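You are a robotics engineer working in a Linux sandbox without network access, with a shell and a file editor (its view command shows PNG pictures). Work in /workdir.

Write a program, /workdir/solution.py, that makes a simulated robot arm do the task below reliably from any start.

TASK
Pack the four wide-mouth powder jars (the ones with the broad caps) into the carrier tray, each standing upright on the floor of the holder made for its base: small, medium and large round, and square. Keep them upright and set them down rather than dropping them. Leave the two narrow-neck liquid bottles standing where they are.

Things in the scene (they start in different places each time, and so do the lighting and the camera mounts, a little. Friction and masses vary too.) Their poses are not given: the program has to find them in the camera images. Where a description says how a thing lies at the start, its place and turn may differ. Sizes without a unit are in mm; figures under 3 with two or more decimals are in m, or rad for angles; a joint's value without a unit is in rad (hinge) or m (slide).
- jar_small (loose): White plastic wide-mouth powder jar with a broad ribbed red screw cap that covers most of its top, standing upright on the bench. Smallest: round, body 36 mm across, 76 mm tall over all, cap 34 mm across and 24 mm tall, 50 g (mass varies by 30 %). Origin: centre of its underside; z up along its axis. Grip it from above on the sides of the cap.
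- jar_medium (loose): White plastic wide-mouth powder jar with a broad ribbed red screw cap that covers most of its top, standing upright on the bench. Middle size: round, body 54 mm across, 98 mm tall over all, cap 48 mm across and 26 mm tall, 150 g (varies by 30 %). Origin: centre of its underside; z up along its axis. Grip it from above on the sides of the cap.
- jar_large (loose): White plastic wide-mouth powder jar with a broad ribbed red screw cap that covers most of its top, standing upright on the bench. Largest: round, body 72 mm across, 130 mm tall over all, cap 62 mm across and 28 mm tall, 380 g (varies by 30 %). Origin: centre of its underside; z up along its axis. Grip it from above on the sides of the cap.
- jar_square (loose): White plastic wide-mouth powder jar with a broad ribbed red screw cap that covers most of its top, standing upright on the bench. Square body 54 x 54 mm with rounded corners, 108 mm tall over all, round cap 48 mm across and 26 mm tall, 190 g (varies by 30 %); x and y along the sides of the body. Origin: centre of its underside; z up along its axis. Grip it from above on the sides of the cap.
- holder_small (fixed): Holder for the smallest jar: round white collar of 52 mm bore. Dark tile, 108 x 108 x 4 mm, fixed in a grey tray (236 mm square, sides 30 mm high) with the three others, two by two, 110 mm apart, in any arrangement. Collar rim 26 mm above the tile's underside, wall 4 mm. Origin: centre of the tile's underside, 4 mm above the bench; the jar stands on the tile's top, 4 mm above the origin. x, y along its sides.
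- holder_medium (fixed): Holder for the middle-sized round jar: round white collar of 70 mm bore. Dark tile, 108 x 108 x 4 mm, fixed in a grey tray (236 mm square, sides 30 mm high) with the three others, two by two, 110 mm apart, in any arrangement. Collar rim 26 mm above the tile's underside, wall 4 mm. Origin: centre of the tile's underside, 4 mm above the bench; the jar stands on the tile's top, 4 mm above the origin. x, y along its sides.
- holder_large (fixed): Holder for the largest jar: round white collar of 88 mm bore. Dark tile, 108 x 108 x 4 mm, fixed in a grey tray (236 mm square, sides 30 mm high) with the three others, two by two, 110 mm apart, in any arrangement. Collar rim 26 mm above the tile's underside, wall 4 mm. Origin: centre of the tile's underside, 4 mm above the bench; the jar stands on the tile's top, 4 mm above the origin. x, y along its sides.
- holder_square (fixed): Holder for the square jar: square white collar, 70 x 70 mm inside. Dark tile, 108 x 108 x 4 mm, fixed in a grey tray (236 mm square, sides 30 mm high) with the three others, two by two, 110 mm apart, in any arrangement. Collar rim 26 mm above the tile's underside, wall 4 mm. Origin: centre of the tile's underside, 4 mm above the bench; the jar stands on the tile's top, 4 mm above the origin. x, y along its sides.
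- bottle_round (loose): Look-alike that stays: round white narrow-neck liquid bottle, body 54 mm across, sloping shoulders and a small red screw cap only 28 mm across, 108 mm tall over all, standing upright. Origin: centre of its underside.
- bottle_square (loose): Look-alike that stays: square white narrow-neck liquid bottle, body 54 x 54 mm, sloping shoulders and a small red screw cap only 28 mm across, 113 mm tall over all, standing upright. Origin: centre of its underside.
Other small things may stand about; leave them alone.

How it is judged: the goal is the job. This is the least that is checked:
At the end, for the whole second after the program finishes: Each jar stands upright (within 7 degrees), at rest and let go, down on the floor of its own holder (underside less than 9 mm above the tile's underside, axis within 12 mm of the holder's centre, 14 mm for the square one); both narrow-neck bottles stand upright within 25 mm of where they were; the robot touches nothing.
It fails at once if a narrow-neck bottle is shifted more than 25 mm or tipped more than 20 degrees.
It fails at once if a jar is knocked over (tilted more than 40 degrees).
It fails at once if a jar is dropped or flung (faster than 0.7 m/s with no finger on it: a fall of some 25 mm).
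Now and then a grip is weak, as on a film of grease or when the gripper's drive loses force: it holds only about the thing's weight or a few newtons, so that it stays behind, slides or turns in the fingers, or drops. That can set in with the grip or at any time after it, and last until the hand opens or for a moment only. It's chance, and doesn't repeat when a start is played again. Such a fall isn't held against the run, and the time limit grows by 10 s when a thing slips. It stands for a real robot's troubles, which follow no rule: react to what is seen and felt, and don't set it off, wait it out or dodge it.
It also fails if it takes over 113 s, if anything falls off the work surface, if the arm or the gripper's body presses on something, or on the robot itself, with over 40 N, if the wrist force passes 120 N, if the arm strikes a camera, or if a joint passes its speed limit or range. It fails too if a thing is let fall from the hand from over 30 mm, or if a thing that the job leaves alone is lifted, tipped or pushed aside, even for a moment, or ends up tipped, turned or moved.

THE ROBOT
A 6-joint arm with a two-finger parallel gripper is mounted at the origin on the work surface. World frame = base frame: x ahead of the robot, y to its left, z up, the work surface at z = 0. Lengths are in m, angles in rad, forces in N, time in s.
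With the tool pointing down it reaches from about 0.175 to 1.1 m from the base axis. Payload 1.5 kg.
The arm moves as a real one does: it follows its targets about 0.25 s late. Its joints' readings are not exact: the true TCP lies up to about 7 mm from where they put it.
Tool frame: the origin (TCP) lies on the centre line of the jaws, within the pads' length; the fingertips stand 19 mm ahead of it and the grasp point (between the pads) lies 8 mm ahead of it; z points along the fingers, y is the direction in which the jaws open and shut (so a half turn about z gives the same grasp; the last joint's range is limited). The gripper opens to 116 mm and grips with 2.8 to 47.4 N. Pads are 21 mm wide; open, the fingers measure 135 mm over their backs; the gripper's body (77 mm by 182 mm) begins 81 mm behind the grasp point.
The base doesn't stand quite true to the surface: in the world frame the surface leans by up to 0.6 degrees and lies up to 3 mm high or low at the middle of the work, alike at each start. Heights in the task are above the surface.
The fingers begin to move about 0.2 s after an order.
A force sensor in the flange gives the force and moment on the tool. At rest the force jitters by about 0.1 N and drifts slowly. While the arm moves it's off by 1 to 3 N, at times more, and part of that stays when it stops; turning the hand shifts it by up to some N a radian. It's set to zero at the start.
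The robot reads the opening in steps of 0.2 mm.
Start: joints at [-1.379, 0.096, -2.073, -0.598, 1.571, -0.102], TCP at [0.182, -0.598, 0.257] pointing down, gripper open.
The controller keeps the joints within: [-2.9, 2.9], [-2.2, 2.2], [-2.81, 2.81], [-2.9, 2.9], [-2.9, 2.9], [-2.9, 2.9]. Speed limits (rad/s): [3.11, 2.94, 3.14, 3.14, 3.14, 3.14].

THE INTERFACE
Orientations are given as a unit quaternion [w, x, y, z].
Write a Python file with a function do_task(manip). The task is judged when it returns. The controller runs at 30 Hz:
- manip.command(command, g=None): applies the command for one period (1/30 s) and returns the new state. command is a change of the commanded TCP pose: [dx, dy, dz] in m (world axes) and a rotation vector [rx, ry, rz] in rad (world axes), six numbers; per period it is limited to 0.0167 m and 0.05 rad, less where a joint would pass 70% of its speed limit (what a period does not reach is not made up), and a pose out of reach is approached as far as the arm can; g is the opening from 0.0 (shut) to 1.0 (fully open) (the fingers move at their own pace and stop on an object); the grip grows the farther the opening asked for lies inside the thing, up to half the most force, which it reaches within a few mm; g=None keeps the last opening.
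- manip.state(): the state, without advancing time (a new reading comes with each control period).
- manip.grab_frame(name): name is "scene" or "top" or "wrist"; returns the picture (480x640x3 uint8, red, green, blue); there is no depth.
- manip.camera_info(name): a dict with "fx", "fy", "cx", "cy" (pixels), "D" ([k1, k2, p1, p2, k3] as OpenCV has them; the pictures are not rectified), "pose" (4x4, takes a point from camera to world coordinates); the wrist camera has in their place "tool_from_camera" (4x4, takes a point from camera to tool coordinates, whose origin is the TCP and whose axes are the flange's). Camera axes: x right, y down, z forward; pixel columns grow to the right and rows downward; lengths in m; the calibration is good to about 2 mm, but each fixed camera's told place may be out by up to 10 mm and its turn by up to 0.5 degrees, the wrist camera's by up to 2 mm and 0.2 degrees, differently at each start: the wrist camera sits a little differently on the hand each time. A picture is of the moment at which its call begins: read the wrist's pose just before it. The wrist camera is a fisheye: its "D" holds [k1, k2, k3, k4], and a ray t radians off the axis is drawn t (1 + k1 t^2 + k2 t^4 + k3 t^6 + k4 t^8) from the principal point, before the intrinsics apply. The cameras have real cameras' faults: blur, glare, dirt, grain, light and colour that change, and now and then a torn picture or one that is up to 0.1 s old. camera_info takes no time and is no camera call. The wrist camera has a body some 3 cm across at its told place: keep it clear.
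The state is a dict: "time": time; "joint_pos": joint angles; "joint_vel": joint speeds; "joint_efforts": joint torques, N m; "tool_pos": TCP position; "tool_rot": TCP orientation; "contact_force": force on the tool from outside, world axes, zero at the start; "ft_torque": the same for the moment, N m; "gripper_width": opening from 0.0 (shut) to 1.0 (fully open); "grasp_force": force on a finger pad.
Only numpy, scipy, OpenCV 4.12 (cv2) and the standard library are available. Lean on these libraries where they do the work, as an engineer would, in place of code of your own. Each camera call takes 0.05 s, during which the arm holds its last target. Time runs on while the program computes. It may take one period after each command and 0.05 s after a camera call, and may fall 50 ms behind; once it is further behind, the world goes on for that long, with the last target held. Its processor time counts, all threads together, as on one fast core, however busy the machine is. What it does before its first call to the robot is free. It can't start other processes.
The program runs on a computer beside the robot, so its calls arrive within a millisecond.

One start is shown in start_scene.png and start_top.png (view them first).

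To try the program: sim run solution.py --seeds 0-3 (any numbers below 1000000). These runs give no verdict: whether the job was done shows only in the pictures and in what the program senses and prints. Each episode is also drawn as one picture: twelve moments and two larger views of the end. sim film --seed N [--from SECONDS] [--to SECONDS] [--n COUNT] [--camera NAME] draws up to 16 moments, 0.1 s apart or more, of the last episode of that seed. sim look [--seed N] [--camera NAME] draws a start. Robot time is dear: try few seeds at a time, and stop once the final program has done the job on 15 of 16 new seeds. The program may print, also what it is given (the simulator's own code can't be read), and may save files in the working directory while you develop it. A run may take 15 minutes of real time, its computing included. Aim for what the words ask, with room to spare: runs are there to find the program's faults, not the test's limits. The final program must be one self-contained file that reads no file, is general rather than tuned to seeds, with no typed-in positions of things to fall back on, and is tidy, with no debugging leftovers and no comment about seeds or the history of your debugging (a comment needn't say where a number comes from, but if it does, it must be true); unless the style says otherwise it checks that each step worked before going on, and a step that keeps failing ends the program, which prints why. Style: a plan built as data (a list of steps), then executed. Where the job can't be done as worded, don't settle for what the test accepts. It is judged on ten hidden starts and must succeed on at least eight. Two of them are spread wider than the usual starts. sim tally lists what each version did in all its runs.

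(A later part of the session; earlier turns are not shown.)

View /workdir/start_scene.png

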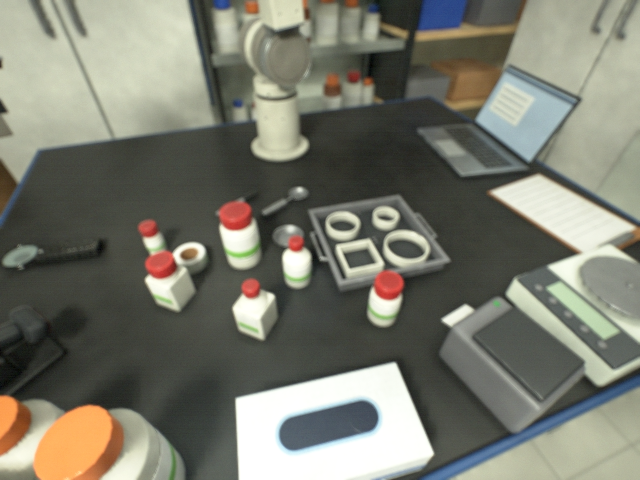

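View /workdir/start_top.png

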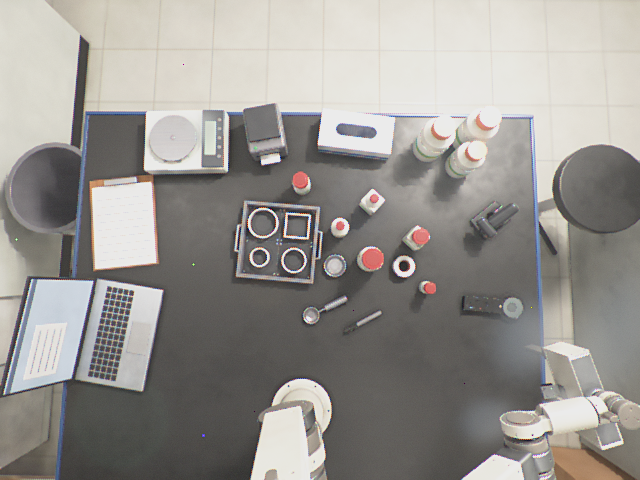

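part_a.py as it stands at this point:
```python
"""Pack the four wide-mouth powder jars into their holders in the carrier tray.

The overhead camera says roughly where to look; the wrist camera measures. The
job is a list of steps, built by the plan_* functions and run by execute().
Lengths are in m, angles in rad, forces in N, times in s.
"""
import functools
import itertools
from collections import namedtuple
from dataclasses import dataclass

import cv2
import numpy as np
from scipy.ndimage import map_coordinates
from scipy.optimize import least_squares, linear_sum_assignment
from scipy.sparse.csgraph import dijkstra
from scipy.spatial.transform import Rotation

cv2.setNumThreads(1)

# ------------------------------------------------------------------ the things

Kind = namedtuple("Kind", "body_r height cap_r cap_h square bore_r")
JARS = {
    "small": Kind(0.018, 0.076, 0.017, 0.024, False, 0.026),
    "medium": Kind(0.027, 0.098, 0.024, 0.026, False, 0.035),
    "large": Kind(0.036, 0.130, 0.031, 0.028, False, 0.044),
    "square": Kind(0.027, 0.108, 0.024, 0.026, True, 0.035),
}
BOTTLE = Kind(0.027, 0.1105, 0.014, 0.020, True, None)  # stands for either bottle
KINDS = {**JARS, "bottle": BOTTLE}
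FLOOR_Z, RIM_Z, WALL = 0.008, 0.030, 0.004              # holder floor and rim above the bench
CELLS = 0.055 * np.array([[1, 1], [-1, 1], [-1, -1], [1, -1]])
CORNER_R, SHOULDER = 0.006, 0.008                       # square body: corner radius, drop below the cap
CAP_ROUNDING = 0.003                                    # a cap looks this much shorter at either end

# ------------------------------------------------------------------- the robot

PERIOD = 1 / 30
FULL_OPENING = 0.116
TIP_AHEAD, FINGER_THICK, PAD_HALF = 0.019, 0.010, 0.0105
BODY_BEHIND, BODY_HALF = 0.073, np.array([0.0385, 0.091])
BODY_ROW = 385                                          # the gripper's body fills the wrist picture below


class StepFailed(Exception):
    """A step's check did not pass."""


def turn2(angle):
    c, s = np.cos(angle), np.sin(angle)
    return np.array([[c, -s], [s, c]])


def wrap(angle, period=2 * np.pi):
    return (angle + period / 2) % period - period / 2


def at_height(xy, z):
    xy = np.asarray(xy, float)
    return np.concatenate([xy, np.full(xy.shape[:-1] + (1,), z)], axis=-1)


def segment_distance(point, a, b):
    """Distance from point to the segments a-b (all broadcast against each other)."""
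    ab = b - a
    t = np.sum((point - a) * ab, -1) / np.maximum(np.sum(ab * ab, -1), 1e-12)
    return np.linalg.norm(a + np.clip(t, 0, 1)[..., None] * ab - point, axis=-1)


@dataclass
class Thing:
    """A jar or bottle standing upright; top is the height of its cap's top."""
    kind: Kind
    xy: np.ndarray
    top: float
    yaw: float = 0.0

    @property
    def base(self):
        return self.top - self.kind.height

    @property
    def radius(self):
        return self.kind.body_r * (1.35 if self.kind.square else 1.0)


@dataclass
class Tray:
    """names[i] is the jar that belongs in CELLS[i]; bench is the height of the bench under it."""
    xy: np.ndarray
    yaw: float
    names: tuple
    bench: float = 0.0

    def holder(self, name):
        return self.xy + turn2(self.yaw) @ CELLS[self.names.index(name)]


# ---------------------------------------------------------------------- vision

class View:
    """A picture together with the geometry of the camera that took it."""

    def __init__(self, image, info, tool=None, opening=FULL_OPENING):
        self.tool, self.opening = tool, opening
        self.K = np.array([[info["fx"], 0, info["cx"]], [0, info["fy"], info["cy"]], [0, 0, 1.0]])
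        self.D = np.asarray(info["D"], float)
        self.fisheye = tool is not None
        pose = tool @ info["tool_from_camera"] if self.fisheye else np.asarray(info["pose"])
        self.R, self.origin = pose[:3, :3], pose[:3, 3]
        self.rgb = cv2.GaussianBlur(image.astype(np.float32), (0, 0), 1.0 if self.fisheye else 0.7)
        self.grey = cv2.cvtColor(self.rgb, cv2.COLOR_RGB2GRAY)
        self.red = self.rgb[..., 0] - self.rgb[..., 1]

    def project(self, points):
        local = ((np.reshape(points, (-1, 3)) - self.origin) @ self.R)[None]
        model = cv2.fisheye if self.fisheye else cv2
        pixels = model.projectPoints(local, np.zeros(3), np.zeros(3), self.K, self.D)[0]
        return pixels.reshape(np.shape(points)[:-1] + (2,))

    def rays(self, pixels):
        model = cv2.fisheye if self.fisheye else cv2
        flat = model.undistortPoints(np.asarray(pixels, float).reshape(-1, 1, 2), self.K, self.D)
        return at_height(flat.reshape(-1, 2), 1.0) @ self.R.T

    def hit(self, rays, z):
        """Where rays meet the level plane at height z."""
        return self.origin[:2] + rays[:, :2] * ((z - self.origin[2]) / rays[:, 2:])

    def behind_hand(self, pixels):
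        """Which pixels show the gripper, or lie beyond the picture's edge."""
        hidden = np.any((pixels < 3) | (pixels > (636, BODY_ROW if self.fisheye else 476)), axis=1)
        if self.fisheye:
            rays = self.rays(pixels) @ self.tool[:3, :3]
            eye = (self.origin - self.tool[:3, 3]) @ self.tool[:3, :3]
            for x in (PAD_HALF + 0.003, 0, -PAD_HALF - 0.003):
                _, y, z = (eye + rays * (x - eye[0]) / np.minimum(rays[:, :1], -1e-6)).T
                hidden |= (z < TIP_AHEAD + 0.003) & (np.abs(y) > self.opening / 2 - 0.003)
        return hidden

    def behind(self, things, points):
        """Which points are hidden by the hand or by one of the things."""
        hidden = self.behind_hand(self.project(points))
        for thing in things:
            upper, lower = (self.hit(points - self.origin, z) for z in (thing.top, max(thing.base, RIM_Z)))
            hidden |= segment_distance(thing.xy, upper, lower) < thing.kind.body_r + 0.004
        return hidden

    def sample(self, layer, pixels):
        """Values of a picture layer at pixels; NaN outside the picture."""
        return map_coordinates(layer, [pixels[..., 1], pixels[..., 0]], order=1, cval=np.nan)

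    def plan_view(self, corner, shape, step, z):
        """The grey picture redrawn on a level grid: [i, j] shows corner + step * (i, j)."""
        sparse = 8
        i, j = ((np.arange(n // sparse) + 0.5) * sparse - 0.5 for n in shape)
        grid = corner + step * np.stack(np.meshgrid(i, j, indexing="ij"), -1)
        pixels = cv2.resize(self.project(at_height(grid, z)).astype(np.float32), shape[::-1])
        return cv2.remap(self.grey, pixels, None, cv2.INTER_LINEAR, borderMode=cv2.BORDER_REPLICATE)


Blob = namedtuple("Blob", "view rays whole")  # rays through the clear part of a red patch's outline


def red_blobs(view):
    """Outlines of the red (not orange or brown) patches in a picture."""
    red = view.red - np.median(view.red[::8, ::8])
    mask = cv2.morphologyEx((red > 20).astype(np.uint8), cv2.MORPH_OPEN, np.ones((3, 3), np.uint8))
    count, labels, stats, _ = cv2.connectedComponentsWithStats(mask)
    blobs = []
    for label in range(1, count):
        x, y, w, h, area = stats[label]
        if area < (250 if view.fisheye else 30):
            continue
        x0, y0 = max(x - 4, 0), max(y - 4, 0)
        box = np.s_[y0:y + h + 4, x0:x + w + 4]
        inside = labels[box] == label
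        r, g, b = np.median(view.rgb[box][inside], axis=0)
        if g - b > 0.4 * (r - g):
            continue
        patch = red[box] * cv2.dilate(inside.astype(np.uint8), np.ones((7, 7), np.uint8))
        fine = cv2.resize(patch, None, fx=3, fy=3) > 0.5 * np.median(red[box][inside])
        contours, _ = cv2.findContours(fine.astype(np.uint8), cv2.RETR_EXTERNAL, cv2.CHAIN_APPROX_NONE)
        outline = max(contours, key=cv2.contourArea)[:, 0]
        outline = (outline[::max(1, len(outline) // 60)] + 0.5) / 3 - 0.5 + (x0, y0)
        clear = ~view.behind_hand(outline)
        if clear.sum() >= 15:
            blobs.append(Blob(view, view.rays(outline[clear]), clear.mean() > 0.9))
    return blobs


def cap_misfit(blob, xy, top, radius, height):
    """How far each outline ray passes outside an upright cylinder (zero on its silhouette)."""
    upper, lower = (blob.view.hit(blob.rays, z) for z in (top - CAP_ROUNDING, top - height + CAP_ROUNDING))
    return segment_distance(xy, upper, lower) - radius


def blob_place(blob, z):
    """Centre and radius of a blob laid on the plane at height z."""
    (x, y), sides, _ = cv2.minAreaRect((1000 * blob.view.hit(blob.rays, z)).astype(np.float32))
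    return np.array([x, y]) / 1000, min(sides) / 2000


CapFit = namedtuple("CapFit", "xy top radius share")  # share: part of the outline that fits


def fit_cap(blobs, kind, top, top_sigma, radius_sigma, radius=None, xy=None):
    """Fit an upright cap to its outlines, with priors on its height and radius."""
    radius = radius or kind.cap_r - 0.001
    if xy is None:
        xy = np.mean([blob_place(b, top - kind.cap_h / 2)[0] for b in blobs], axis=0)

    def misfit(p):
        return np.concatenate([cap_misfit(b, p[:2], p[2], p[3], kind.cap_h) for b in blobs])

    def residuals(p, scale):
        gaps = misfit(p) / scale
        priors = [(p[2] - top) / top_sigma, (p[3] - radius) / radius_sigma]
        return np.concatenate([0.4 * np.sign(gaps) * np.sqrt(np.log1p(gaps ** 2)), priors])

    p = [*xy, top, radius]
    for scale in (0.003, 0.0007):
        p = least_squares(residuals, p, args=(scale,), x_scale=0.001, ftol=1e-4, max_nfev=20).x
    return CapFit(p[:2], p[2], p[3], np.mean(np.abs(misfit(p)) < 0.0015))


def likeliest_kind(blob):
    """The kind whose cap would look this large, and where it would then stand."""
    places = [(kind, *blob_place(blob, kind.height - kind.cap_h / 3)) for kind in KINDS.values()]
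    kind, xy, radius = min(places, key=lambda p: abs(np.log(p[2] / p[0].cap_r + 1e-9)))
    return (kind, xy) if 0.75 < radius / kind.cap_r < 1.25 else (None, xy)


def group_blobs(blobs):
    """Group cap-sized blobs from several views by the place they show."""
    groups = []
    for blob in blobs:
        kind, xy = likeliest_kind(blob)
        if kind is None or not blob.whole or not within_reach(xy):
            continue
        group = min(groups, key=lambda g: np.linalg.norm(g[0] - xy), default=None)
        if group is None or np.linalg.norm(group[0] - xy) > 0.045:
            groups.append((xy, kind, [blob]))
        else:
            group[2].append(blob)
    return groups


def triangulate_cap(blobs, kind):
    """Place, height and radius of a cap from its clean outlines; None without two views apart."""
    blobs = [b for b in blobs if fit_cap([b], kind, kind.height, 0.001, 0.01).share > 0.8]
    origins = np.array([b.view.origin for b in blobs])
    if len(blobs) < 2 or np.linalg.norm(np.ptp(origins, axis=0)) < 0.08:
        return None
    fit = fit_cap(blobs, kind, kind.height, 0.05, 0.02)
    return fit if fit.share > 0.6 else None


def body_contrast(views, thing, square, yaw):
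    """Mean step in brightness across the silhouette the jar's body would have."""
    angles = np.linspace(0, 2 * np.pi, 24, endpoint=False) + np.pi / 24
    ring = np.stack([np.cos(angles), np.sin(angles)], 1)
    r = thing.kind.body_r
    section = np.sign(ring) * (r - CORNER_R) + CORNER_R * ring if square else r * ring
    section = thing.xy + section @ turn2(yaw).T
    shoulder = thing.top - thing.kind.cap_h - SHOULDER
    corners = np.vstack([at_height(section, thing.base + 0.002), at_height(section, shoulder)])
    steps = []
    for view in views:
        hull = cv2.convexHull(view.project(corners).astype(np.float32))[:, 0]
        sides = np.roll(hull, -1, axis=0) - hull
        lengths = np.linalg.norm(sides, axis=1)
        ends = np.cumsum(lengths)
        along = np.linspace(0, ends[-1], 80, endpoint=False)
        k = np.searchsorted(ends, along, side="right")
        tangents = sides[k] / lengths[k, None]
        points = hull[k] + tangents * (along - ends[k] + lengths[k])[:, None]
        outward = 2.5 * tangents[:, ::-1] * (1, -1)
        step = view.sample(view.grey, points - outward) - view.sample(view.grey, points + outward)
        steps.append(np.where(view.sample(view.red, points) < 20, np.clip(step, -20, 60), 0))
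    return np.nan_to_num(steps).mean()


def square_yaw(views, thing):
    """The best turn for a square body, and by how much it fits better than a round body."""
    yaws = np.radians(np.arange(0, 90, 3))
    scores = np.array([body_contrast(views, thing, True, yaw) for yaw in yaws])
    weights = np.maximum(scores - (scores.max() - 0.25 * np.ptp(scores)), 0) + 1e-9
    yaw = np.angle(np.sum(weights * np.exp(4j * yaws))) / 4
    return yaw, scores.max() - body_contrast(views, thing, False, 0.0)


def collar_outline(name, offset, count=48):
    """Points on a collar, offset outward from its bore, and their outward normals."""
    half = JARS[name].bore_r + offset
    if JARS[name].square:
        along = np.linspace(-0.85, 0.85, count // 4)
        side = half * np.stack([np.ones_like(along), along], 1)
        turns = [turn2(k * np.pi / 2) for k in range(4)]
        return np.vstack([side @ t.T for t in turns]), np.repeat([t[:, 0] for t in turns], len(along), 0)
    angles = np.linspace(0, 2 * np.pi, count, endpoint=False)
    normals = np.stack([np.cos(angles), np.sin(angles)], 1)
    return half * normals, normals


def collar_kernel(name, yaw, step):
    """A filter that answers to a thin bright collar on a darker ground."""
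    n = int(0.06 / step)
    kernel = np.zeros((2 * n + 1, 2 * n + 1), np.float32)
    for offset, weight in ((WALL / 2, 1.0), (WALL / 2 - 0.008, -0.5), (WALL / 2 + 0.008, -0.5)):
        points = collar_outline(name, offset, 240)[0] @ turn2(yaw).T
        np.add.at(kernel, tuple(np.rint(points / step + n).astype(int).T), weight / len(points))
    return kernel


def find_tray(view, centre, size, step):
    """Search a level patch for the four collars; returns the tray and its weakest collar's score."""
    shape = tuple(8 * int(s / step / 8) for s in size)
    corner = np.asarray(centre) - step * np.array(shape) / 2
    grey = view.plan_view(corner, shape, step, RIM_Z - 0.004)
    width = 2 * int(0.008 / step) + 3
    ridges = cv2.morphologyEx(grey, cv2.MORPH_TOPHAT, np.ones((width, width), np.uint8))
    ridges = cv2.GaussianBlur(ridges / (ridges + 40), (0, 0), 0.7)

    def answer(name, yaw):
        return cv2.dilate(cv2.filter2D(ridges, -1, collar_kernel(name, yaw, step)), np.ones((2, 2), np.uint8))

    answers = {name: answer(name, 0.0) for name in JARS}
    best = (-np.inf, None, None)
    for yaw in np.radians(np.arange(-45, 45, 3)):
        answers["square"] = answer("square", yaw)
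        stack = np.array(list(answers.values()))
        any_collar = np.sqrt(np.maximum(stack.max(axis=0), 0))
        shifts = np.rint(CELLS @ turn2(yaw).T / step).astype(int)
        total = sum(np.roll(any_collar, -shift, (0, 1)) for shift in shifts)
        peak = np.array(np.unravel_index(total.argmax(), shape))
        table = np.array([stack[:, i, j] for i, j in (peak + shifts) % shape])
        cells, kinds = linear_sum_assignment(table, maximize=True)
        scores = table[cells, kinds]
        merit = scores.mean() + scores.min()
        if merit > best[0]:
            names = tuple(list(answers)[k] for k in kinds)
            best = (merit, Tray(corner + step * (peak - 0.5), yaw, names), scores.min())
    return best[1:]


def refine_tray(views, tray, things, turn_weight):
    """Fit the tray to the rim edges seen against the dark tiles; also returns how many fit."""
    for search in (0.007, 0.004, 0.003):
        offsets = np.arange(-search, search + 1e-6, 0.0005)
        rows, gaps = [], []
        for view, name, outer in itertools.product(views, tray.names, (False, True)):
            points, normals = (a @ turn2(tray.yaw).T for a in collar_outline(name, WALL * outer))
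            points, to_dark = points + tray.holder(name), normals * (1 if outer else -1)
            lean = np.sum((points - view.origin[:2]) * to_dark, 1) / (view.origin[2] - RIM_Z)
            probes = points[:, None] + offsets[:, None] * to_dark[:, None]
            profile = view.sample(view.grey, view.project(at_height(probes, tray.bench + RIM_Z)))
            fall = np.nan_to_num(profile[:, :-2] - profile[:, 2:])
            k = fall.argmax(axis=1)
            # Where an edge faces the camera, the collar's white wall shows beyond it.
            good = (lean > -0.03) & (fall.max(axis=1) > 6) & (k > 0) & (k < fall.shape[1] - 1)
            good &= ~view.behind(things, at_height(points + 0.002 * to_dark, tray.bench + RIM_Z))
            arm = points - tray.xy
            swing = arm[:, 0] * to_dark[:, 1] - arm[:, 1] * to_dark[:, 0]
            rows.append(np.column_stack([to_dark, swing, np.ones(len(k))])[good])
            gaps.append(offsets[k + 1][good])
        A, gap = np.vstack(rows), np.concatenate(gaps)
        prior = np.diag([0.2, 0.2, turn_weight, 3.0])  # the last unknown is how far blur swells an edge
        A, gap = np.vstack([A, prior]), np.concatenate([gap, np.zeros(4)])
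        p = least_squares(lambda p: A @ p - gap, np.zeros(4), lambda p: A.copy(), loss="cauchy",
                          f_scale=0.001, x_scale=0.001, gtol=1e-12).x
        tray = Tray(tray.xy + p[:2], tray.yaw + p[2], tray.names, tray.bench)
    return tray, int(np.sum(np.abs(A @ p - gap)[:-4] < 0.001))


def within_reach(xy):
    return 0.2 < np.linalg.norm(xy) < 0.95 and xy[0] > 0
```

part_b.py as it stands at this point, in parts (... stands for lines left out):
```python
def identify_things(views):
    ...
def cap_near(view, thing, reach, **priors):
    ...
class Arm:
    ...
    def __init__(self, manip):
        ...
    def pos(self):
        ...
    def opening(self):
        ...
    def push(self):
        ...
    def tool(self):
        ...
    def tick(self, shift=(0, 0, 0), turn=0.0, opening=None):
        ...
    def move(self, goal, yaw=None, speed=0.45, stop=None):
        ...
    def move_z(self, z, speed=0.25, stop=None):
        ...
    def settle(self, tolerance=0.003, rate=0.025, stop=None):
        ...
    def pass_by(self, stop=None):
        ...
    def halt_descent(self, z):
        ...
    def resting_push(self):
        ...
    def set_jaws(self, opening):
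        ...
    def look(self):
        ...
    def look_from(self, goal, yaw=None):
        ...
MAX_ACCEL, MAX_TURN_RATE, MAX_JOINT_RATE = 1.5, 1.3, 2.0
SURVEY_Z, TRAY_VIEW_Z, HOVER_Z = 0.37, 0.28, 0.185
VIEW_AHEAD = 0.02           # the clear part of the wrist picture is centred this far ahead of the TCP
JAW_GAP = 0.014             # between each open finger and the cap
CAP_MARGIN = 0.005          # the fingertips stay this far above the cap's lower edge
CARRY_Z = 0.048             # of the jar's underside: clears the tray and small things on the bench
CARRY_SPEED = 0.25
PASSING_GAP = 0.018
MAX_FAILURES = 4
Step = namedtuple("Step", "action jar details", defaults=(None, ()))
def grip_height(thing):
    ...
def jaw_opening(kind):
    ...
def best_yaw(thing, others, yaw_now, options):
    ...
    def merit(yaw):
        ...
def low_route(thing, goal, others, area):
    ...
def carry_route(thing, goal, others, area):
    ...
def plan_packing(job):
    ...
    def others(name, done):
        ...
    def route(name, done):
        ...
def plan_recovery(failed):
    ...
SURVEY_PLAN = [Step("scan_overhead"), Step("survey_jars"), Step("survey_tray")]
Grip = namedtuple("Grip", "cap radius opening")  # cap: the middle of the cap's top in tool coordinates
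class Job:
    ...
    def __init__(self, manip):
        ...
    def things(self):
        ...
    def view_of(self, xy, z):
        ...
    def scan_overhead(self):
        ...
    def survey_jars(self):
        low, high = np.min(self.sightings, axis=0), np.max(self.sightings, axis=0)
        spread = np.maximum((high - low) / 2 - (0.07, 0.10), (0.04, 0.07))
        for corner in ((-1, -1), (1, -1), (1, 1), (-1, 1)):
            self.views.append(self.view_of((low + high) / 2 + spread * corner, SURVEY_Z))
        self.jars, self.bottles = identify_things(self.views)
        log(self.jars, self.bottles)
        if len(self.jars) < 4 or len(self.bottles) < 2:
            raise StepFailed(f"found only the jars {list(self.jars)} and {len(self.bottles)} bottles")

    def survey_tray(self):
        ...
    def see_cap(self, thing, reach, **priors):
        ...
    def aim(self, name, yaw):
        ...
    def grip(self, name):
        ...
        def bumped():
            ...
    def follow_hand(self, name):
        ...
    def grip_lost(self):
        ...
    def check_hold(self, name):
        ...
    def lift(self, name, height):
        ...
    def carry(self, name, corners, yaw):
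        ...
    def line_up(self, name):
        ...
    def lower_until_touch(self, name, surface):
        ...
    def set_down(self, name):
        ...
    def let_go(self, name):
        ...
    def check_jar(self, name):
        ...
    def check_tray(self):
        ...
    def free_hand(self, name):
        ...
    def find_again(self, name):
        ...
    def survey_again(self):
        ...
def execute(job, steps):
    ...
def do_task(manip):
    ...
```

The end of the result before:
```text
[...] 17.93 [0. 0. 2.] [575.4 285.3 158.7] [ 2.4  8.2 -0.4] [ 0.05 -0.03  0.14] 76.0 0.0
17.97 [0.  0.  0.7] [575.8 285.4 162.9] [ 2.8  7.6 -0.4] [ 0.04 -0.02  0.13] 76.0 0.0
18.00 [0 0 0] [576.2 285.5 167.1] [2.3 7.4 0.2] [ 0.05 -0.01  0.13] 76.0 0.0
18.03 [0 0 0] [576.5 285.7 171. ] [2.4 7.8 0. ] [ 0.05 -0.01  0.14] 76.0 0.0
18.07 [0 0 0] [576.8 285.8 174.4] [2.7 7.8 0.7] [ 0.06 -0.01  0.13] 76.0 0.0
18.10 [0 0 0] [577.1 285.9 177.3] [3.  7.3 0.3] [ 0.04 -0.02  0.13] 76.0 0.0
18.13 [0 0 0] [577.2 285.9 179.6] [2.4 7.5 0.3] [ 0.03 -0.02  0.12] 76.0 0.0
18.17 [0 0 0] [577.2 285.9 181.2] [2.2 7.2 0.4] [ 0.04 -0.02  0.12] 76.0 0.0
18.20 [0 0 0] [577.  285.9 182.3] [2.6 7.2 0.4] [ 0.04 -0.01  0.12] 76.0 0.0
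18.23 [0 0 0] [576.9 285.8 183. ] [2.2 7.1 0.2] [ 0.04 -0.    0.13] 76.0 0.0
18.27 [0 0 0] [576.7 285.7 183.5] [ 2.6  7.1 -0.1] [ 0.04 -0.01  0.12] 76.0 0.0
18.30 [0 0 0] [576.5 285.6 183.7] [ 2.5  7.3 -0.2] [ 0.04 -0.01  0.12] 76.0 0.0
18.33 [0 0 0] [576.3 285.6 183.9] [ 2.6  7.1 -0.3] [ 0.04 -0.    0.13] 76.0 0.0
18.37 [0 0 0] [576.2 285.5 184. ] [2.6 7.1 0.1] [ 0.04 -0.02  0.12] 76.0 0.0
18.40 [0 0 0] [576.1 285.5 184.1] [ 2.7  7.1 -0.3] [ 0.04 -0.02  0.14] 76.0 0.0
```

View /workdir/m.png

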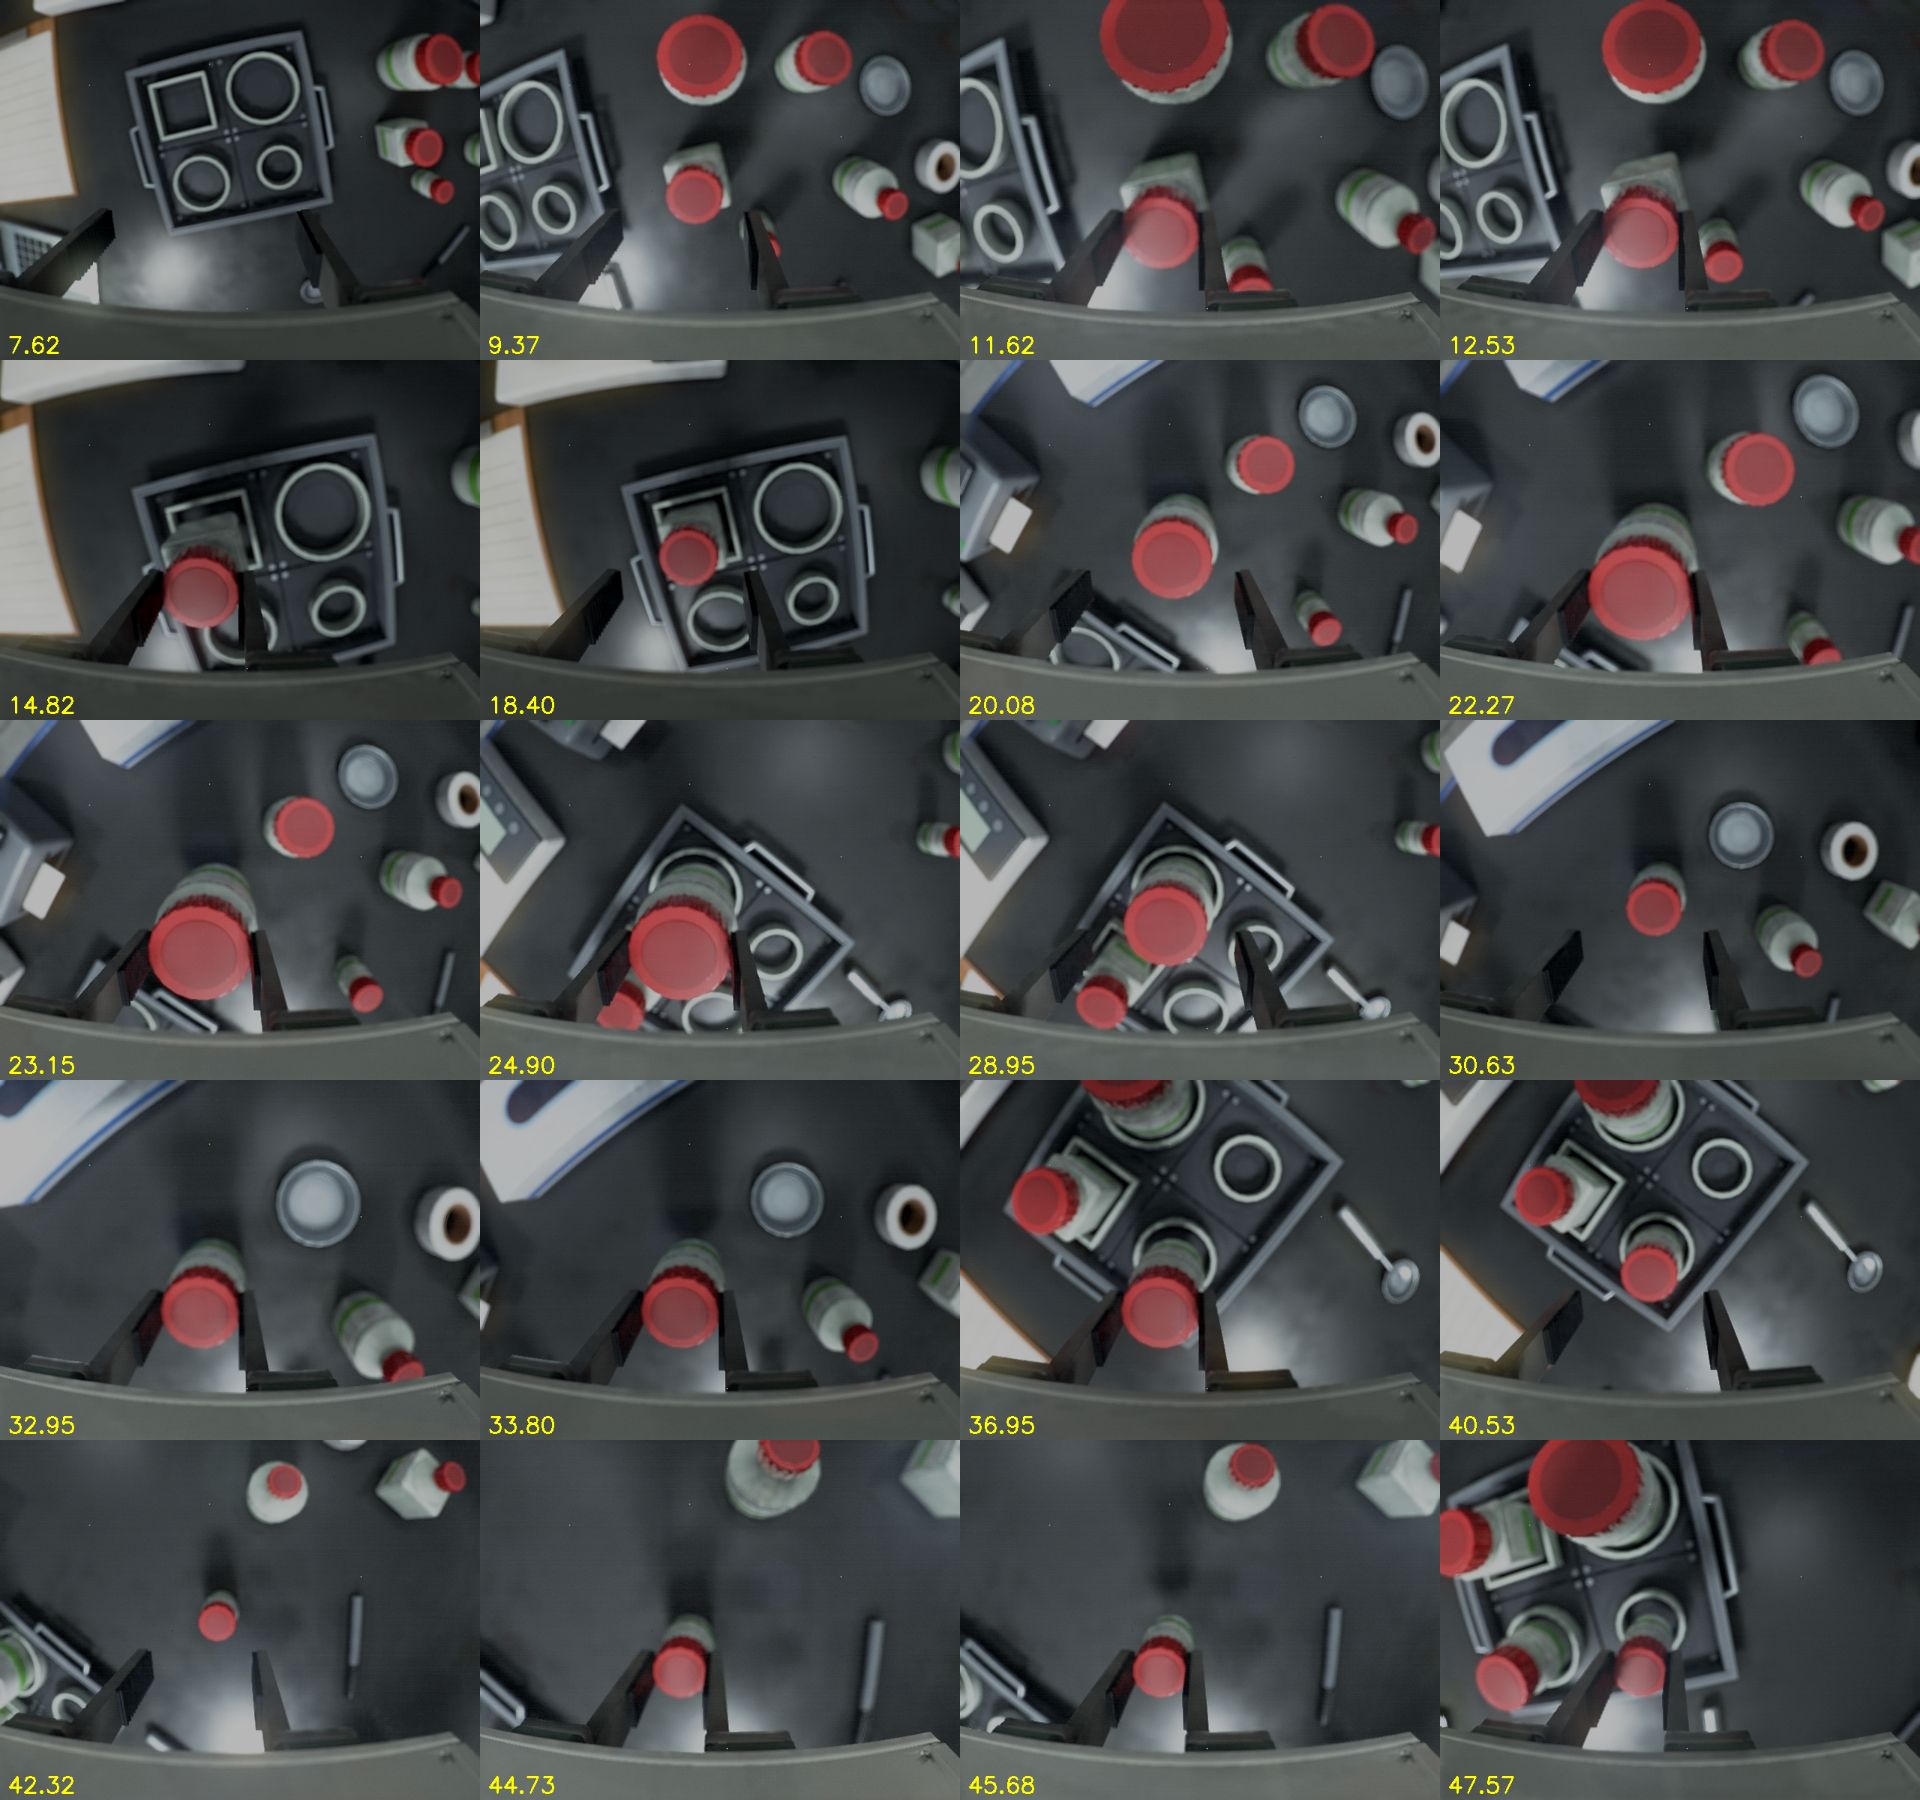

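```bash
cd /workdir; sed -i 's/return fit if fit.share > 0.6 else None/return fit if fit.share > 0.4 else None/' part_a.py
sed -i 's/log(self.jars, self.bottles)/log([(n,j.xy,round(j.top,4)) for n,j in self.jars.items()],[(j.xy,round(j.top,4)) for j in self.bottles])/' part_b.py
cat part_a.py part_b.py rec.py > dev.py; sim run dev.py --seeds 2-7 > o1.txt; grep -vE "^    (cap|>> (grip|line|set|let|check_jar|scan|surv)|Grip|closed|top)" o1.txt | cut -c1-330
```

```text
seed 2: ran (67.28 s, 0.64 s of it while the program computed)
  peaks (forces smoothed over 0.04 s; joint_speed as a share of its limit): {'wrist_N': 14.07, 'joint_speed': 0.51}
  printed:
    [('small', array([ 0.5408, -0.2704]), 0.0792), ('large', array([ 0.5244, -0.4477]), 0.125), ('medium', array([ 0.5389, -0.1037]), 0.0993), ('square', array([ 0.4375, -0.287 ]), 0.1102)] [(array([ 0.6558, -0.2077]), 0.1119), (array([ 0.4199, -0.381 ]), 0.1129)]
    Tray(xy=array([0.5191, 0.1416]), yaw=-0.21846462959011867, names=('large', 'medium', 'square', 'small'), bench=0.000890385782366133) 0.58417773 167
    >> aim medium (0.0,) 7.72
    >> lift medium (0.048,) 11.82
    slid 0.0013885802497216604 [-0.0002 -0.    ] 0.04616204102740907 23.696135679310828
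    >> carry medium (array([[0.4773, 0.2072]]), 0.0) 12.71
    slid 0.0041221243915594286 [-0.0011  0.0008] 0.04616204102740907 23.69660038228176
    tray [-0.0012 -0.0004] 138
    touch -0.004469051495940582 10.651103256347021 [ 0.0008 -0.0003 -0.    ]
    placed medium [-0.0013  0.0001]
    >> aim small (0.0,) 19.11
    >> lift small (0.048,) 23.68
    slid -0.000137636378921141 [ 0.0003 -0.0001] 0.03210446474745734 23.69207322529178
    >> carry small (array([[0.5609, 0.076 ]]), 0.0) 24.56
    slid 0.00048723291073916875 [0.0003 0.0001] 0.03210446474745734 23.692011970281328
    tray [0.0006 0.0005] 57
    touch 0.0012921592967641976 10.758206413988535 [ 0.001  -0.0004 -0.    ]
    placed small [-0.001   0.0011]
    >> aim large (0.0,) 30.89
    >> lift large (0.048,) 35.39
    lift large failed: the jar has left the fingers
    >> free_hand large () 35.98
    >> find_again large () 37.69
    {'large': Thing(kind=Kind(body_r=0.036, height=0.13, cap_r=0.031, cap_h=0.028, square=False, bore_r=0.044), xy=array([ 0.526 , -0.4438]), top=0.13323520459512864, yaw=0.0)}
    >> aim large (0.0,) 39.94
    >> lift large (0.048,) 43.41
    slid 0.0003412181858030716 [ 0.     -0.0002] 0.06002965006033443 23.688432024791837
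    >> carry large (array([[ 0.5525, -0.2077],
           [ 0.6436,  0.0771],
           [ 0.6324,  0.1189],
           [ 0.5847,  0.1833]]), 0.0) 44.26
    slid 0.0035227466435444055 [-0.0012  0.0015] 0.06002965006033443 23.68889103177935
    tray [-0.0006  0.0011] 42
    touch 0.003090931933475871 8.33899021796577 [ 0.0007 -0.0004 -0.    ]
    placed large [-0.0013  0.0021]
    >> aim square (0.8726646259971648,) 52.49
    yaw 0.09272204500284935 (0.08381577576134248, 20.568596)
    >> lift square (0.048,) 57.09
    slid 0.00014861458337772637 [-0.  0.] 0.04616204102740907 23.7006940934873
    >> carry square (array([[0.4535, 0.0998]]), 0.5614779514041968) 58.01
    slid 0.0031982045219687005 [-0.0016 -0.0003] 0.04616204102740907 23.699648497114936
    tray [ 0.001 -0.   ] 121
    touch 0.000781927654781786 8.622623595324935 [ 0.0011 -0.0004 -0.    ]
    placed square [ 0.0007 -0.0006]
    >> check_tray None () 64.51
    done
    saved d/r_54180.pkl t 65.9083
seed 3: ran (56.57 s, 0.65 s of it while the program computed)
  peaks (forces smoothed over 0.04 s; joint_speed as a share of its limit): {'wrist_N': 14.36, 'joint_speed': 0.33}
  printed:
    [('medium', array([ 0.6221, -0.1943]), 0.1021), ('square', array([ 0.6088, -0.1013]), 0.1136), ('small', array([ 0.485 , -0.1229]), 0.0793), ('large', array([ 0.6937, -0.0416]), 0.1339)] [(array([ 0.4116, -0.0823]), 0.1105), (array([ 0.4095, -0.2078]), 0.1154)]
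    Tray(xy=array([0.564 , 0.2198]), yaw=0.027404265020205647, names=('large', 'small', 'medium', 'square'), bench=0.0036271707414366728) 0.53327715 161
    >> aim small (-0.17453292519943295,) 8.19
    >> lift small (0.048,) 12.47
    slid 0.0016482896798543645 [-0.0005  0.0003] 0.03191449750043097 23.694003373839223
    >> carry small (array([[ 0.5   , -0.0823],
           [ 0.5075,  0.2733]]), -0.17453292519943295) 13.38
    slid 0.007555858759010867 [-0.0025  0.002 ] 0.03191449750043097 23.693937352763896
    tray [-0.0006 -0.0013] 112
    touch -0.008073275575733355 9.291140123314356 [ 0.0005 -0.0002 -0.0001]
    placed small [-0.0019  0.001 ]
    >> aim large (0.0,) 20.52
    >> lift large (0.048,) 24.52
    slid 0.00023454739484798925 [-0.0001  0.0003] 0.060219617307360813 23.694827805611567
    >> carry large (array([[0.6174, 0.2763]]), 0.0) 25.37
    slid 0.00015388340748792584 [ 0.0001 -0.0003] 0.060219617307360813 23.695115220934895
    tray [-0.0005  0.0006] 49
    touch -0.0005301605725199776 8.815975266334771 [ 0.0006 -0.0004 -0.    ]
    placed large [-0.0009  0.0012]
    >> aim square (-0.6981317007977318,) 31.4
    yaw 0.4235746348100738 (0.46978040690322065, 18.123947)
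    >> lift square (0.048,) 35.43
    slid 0.0002005563660970322 [-0.     -0.0002] 0.04616204102740907 23.697115317654607
    >> carry square (array([[0.6205, 0.1663]]), -1.0943020705875999) 36.32
    slid 0.0031343906207359495 [-0.0006  0.0013] 0.04616204102740907 23.69657583888511
    tray [-0.0005  0.0004] 34
    touch 0.000772724697172808 12.234265347242513 [ 0.0008 -0.0003 -0.0001]
    placed square [-0.0001  0.0025]
    >> aim medium (-1.0471975511965976,) 42.15
    >> lift medium (0.048,) 46.25
    slid 0.0005405629853707239 [-0.0001  0.0001] 0.04616204102740907 23.694044075673446
    >> carry medium (array([[0.5105, 0.1633]]), -0.8726646259971648) 47.13
    slid -0.0011030554528029535 [ 0.0005 -0.0004] 0.04616204102740907 23.694910240592435
    tray [-0.0007 -0.0003] 56
    touch -0.0003737561524593813 13.1380584588859 [ 0.0008 -0.0003 -0.    ]
    placed medium [0.0007 0.0016]
    >> check_tray None () 53.5
    done
    saved d/r_31535.pkl t 55.2
seed 4: ran (62.38 s, 0.66 s of it while the program computed)
  peaks (forces smoothed over 0.04 s; joint_speed as a share of its limit): {'wrist_N': 14.69, 'joint_speed': 0.33}
  printed:
    [('square', array([ 0.5723, -0.14  ]), 0.1125), ('large', array([ 0.5036, -0.3557]), 0.1275), ('small', array([ 0.4867, -0.2321]), 0.0767), ('medium', array([0.4677, 0.021 ]), 0.0999)] [(array([ 0.7073, -0.0702]), 0.1143), (array([ 0.5711, -0.2813]), 0.1096)]
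    Tray(xy=array([0.5183, 0.2952]), yaw=-0.142805880629719, names=('large', 'small', 'medium', 'square'), bench=0.0012476944086573076) 0.5533982 155
    >> aim medium (0.0,) 8.03
    >> lift medium (0.048,) 12.17
    slid 0.0006252969764995453 [-0.0004 -0.0001] 0.04616204102740907 23.697043336792376
    >> carry medium (array([[0.456 , 0.2486]]), 0.0) 13.12
    slid 0.0015108684876116996 [-0.0009 -0.    ] 0.04616204102740907 23.69723168355904
    tray [-0.0002 -0.0005] 111
    touch -0.00016882760771147476 13.264483861110259 [ 0.0011 -0.0001  0.    ]
    placed medium [-0.001   0.0001]
    >> aim small (-0.8726646259971648,) 18.62
    >> lift small (0.048,) 23.15
    slid -0.00015761641610716193 [ 0.0001 -0.0001] 0.032294431994483716 23.684575127749667
    >> carry small (array([[ 0.4839, -0.14  ],
           [ 0.5345,  0.2486],
           [ 0.5239,  0.2878],
           [ 0.4717,  0.3574]]), -0.8726646259971648) 24.07
    slid 0.0002807891584706429 [-0.0001  0.    ] 0.032294431994483716 23.683500150506234
    tray [-0.0016 -0.0015] 108
    touch -0.0009620200668612605 12.061377380467308 [ 0.0005 -0.0002 -0.0001]
    placed small [-0.0006  0.0009]
    >> aim large (-1.7453292519943295,) 32.67
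    >> lift large (0.048,) 37.7
    slid -0.00043290858395483856 [ 0.0001 -0.0001] 0.060599551801413555 23.69250236373773
    >> carry large (array([[ 0.4816, -0.3329],
           [ 0.4678, -0.2813],
           [ 0.469 , -0.14  ],
           [ 0.5806,  0.3418]]), -1.3962634015954636) 38.58
    slid -0.0019223661248449486 [ 0.0002 -0.0003] 0.060599551801413555 23.69210080951234
    tray [-0.0017  0.0004] 109
    touch -0.001568513793034243 7.554022819739 [ 0.0004 -0.0002 -0.0001]
    placed large [-0.0006  0.0008]
    >> aim square (-1.3962634015954636,) 47.55
    yaw -0.466948499978919 (-0.46299174385449754, 13.147991)
    >> lift square (0.048,) 51.95
    slid 0.0011026611589517177 [0.0001 0.0003] 0.04597207378038269 23.69991696887155
    >> carry square (array([[0.5649, 0.2329]]), -1.0721207822462635) 52.8
    slid 0.0004251082890645297 [-0.0002 -0.0002] 0.04597207378038269 23.69809823405376
    tray [-0.0011  0.0002] 32
    touch 0.0012378114270783225 12.444739305904987 [ 0.0007 -0.0002 -0.0001]
    placed square [-0.0006  0.0018]
    >> check_tray None () 59.1
    done
    saved d/r_9484.pkl t 61.0
seed 5: ran (60.54 s, 0.66 s of it while the program computed)
  peaks (forces smoothed over 0.04 s; joint_speed as a share of its limit): {'wrist_N': 14.81, 'joint_speed': 0.38}
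  printed:
    [('small', array([0.6911, 0.0153]), 0.0774), ('large', array([ 0.5518, -0.3288]), 0.1262), ('square', array([ 0.4435, -0.3217]), 0.1053), ('medium', array([0.4231, 0.0128]), 0.0985)] [(array([ 0.5718, -0.2314]), 0.1077), (array([ 0.5816, -0.0313]), 0.1143)]
    Tray(xy=array([0.4816, 0.2423]), yaw=-0.12227878470112327, names=('small', 'square', 'large', 'medium'), bench=-0.0006082211907100695) 0.5722841 187
    >> aim small (0.0,) 8.1
    >> lift small (0.048,) 12.32
    slid 4.2171000324234265e-05 [0.0003 0.0001] 0.032294431994483716 23.68912075477965
    >> carry small (array([[0.5429, 0.2901]]), 0.0) 13.17
    slid 0.0007869418549027729 [-0.0001  0.    ] 0.032294431994483716 23.689201406587017
    tray [-0.0002  0.0003] 49
    touch -0.00012940242437294025 10.81322490516175 [ 0.001  -0.0001 -0.    ]
    placed small [-0.0006  0.0021]
    >> aim medium (0.0,) 19.37
    >> lift medium (0.048,) 23.43
    slid 0.0006201636683898781 [-0.0002  0.0001] 0.04635200827443545 23.696519819579862
    >> carry medium (array([[0.5295, 0.181 ]]), 0.0) 24.38
    slid 0.0023652614339617073 [-0.001   0.0003] 0.04635200827443545 23.6963598219063
    tray [0.0001 0.0008] 45
    touch 0.0008309579727985156 12.313937982872991 [ 0.0011 -0.0003  0.    ]
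    placed medium [-0.0002  0.0013]
    >> aim square (0.0,) 29.88
    yaw -0.43921779201644917 (-0.44094902484710347, 17.109669)
    >> lift square (0.048,) 34.58
    slid 0.0011240942984601376 [-0.0004  0.0002] 0.04635200827443545 23.69549773907238
    >> carry square (array([[0.4337, 0.3036]]), 0.31693900731532576) 35.5
    slid 0.00018125627265463962 [ 0.0003 -0.0002] 0.04635200827443545 23.694898807698337
    tray [-0.0002  0.0002] 115
    touch -0.0011840557601382334 10.700524519966393 [0.001 0.    0.   ]
    placed square [-0.0003  0.001 ]
    >> aim large (0.6981317007977318,) 43.4
    >> lift large (0.048,) 48.33
    slid 0.00033507011596312086 [-0.0002  0.    ] 0.060219617307360813 23.69428441801574
    >> carry large (array([[ 0.5202, -0.3208],
           [ 0.4824, -0.283 ],
           [ 0.4685, -0.2314],
           [ 0.4203,  0.1944]]), 0.6981317007977318) 49.22
    slid 0.0016773628515952543 [-0.0005 -0.0003] 0.060219617307360813 23.69496138067916
    tray [0.0008 0.0014] 124
    touch -0.0021821634918332 7.697411026292743 [ 0.001  -0.0001 -0.0001]
    placed large [0.0029 0.0011]
    >> check_tray None () 57.65
    done
    saved d/r_11415.pkl t 59.1833
seed 6: ran (7.88 s, 0.4 s of it while the program computed)
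  peaks (forces smoothed over 0.04 s; joint_speed as a share of its limit): {'wrist_N': 0.95, 'joint_speed': 0.22}
  printed:
    [('small', array([0.5569, 0.0017]), 0.0806), ('square', array([ 0.4567, -0.0104]), 0.1123), ('large', array([ 0.6508, -0.1982]), 0.1367)] [(array([ 0.5252, -0.1783]), 0.1142), (array([ 0.4372, -0.3669]), 0.1102)]
    survey_jars  failed: found only the jars ['small', 'square', 'large'] and 2 bottles
    saved d/r_35359.pkl t 6.5833
seed 7: ran (7.81 s, 0.39 s of it while the program computed)
  peaks (forces smoothed over 0.04 s; joint_speed as a share of its limit): {'wrist_N': 0.92, 'joint_speed': 0.22}
  printed:
    [('square', array([ 0.4856, -0.2484]), 0.1104), ('medium', array([ 0.4675, -0.1281]), 0.1004), ('small', array([ 0.6628, -0.0486]), 0.0794)] [(array([ 0.5884, -0.1853]), 0.1139), (array([ 0.5774, -0.3391]), 0.1082)]
    survey_jars  failed: found only the jars ['square', 'medium', 'small'] and 2 bottles
    saved d/r_6069.pkl t 6.5083
seed 2 drawn, picture: /workdir/pics/film_12_2.png
seed 3 drawn, picture: /workdir/pics/film_12_3.png
seed 4 drawn, picture: /workdir/pics/film_12_4.png
seed 5 drawn, picture: /workdir/pics/film_12_5.png
seed 6 drawn, picture: /workdir/pics/film_12_6.png
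seed 7 drawn, picture: /workdir/pics/film_12_7.png
6 run
```

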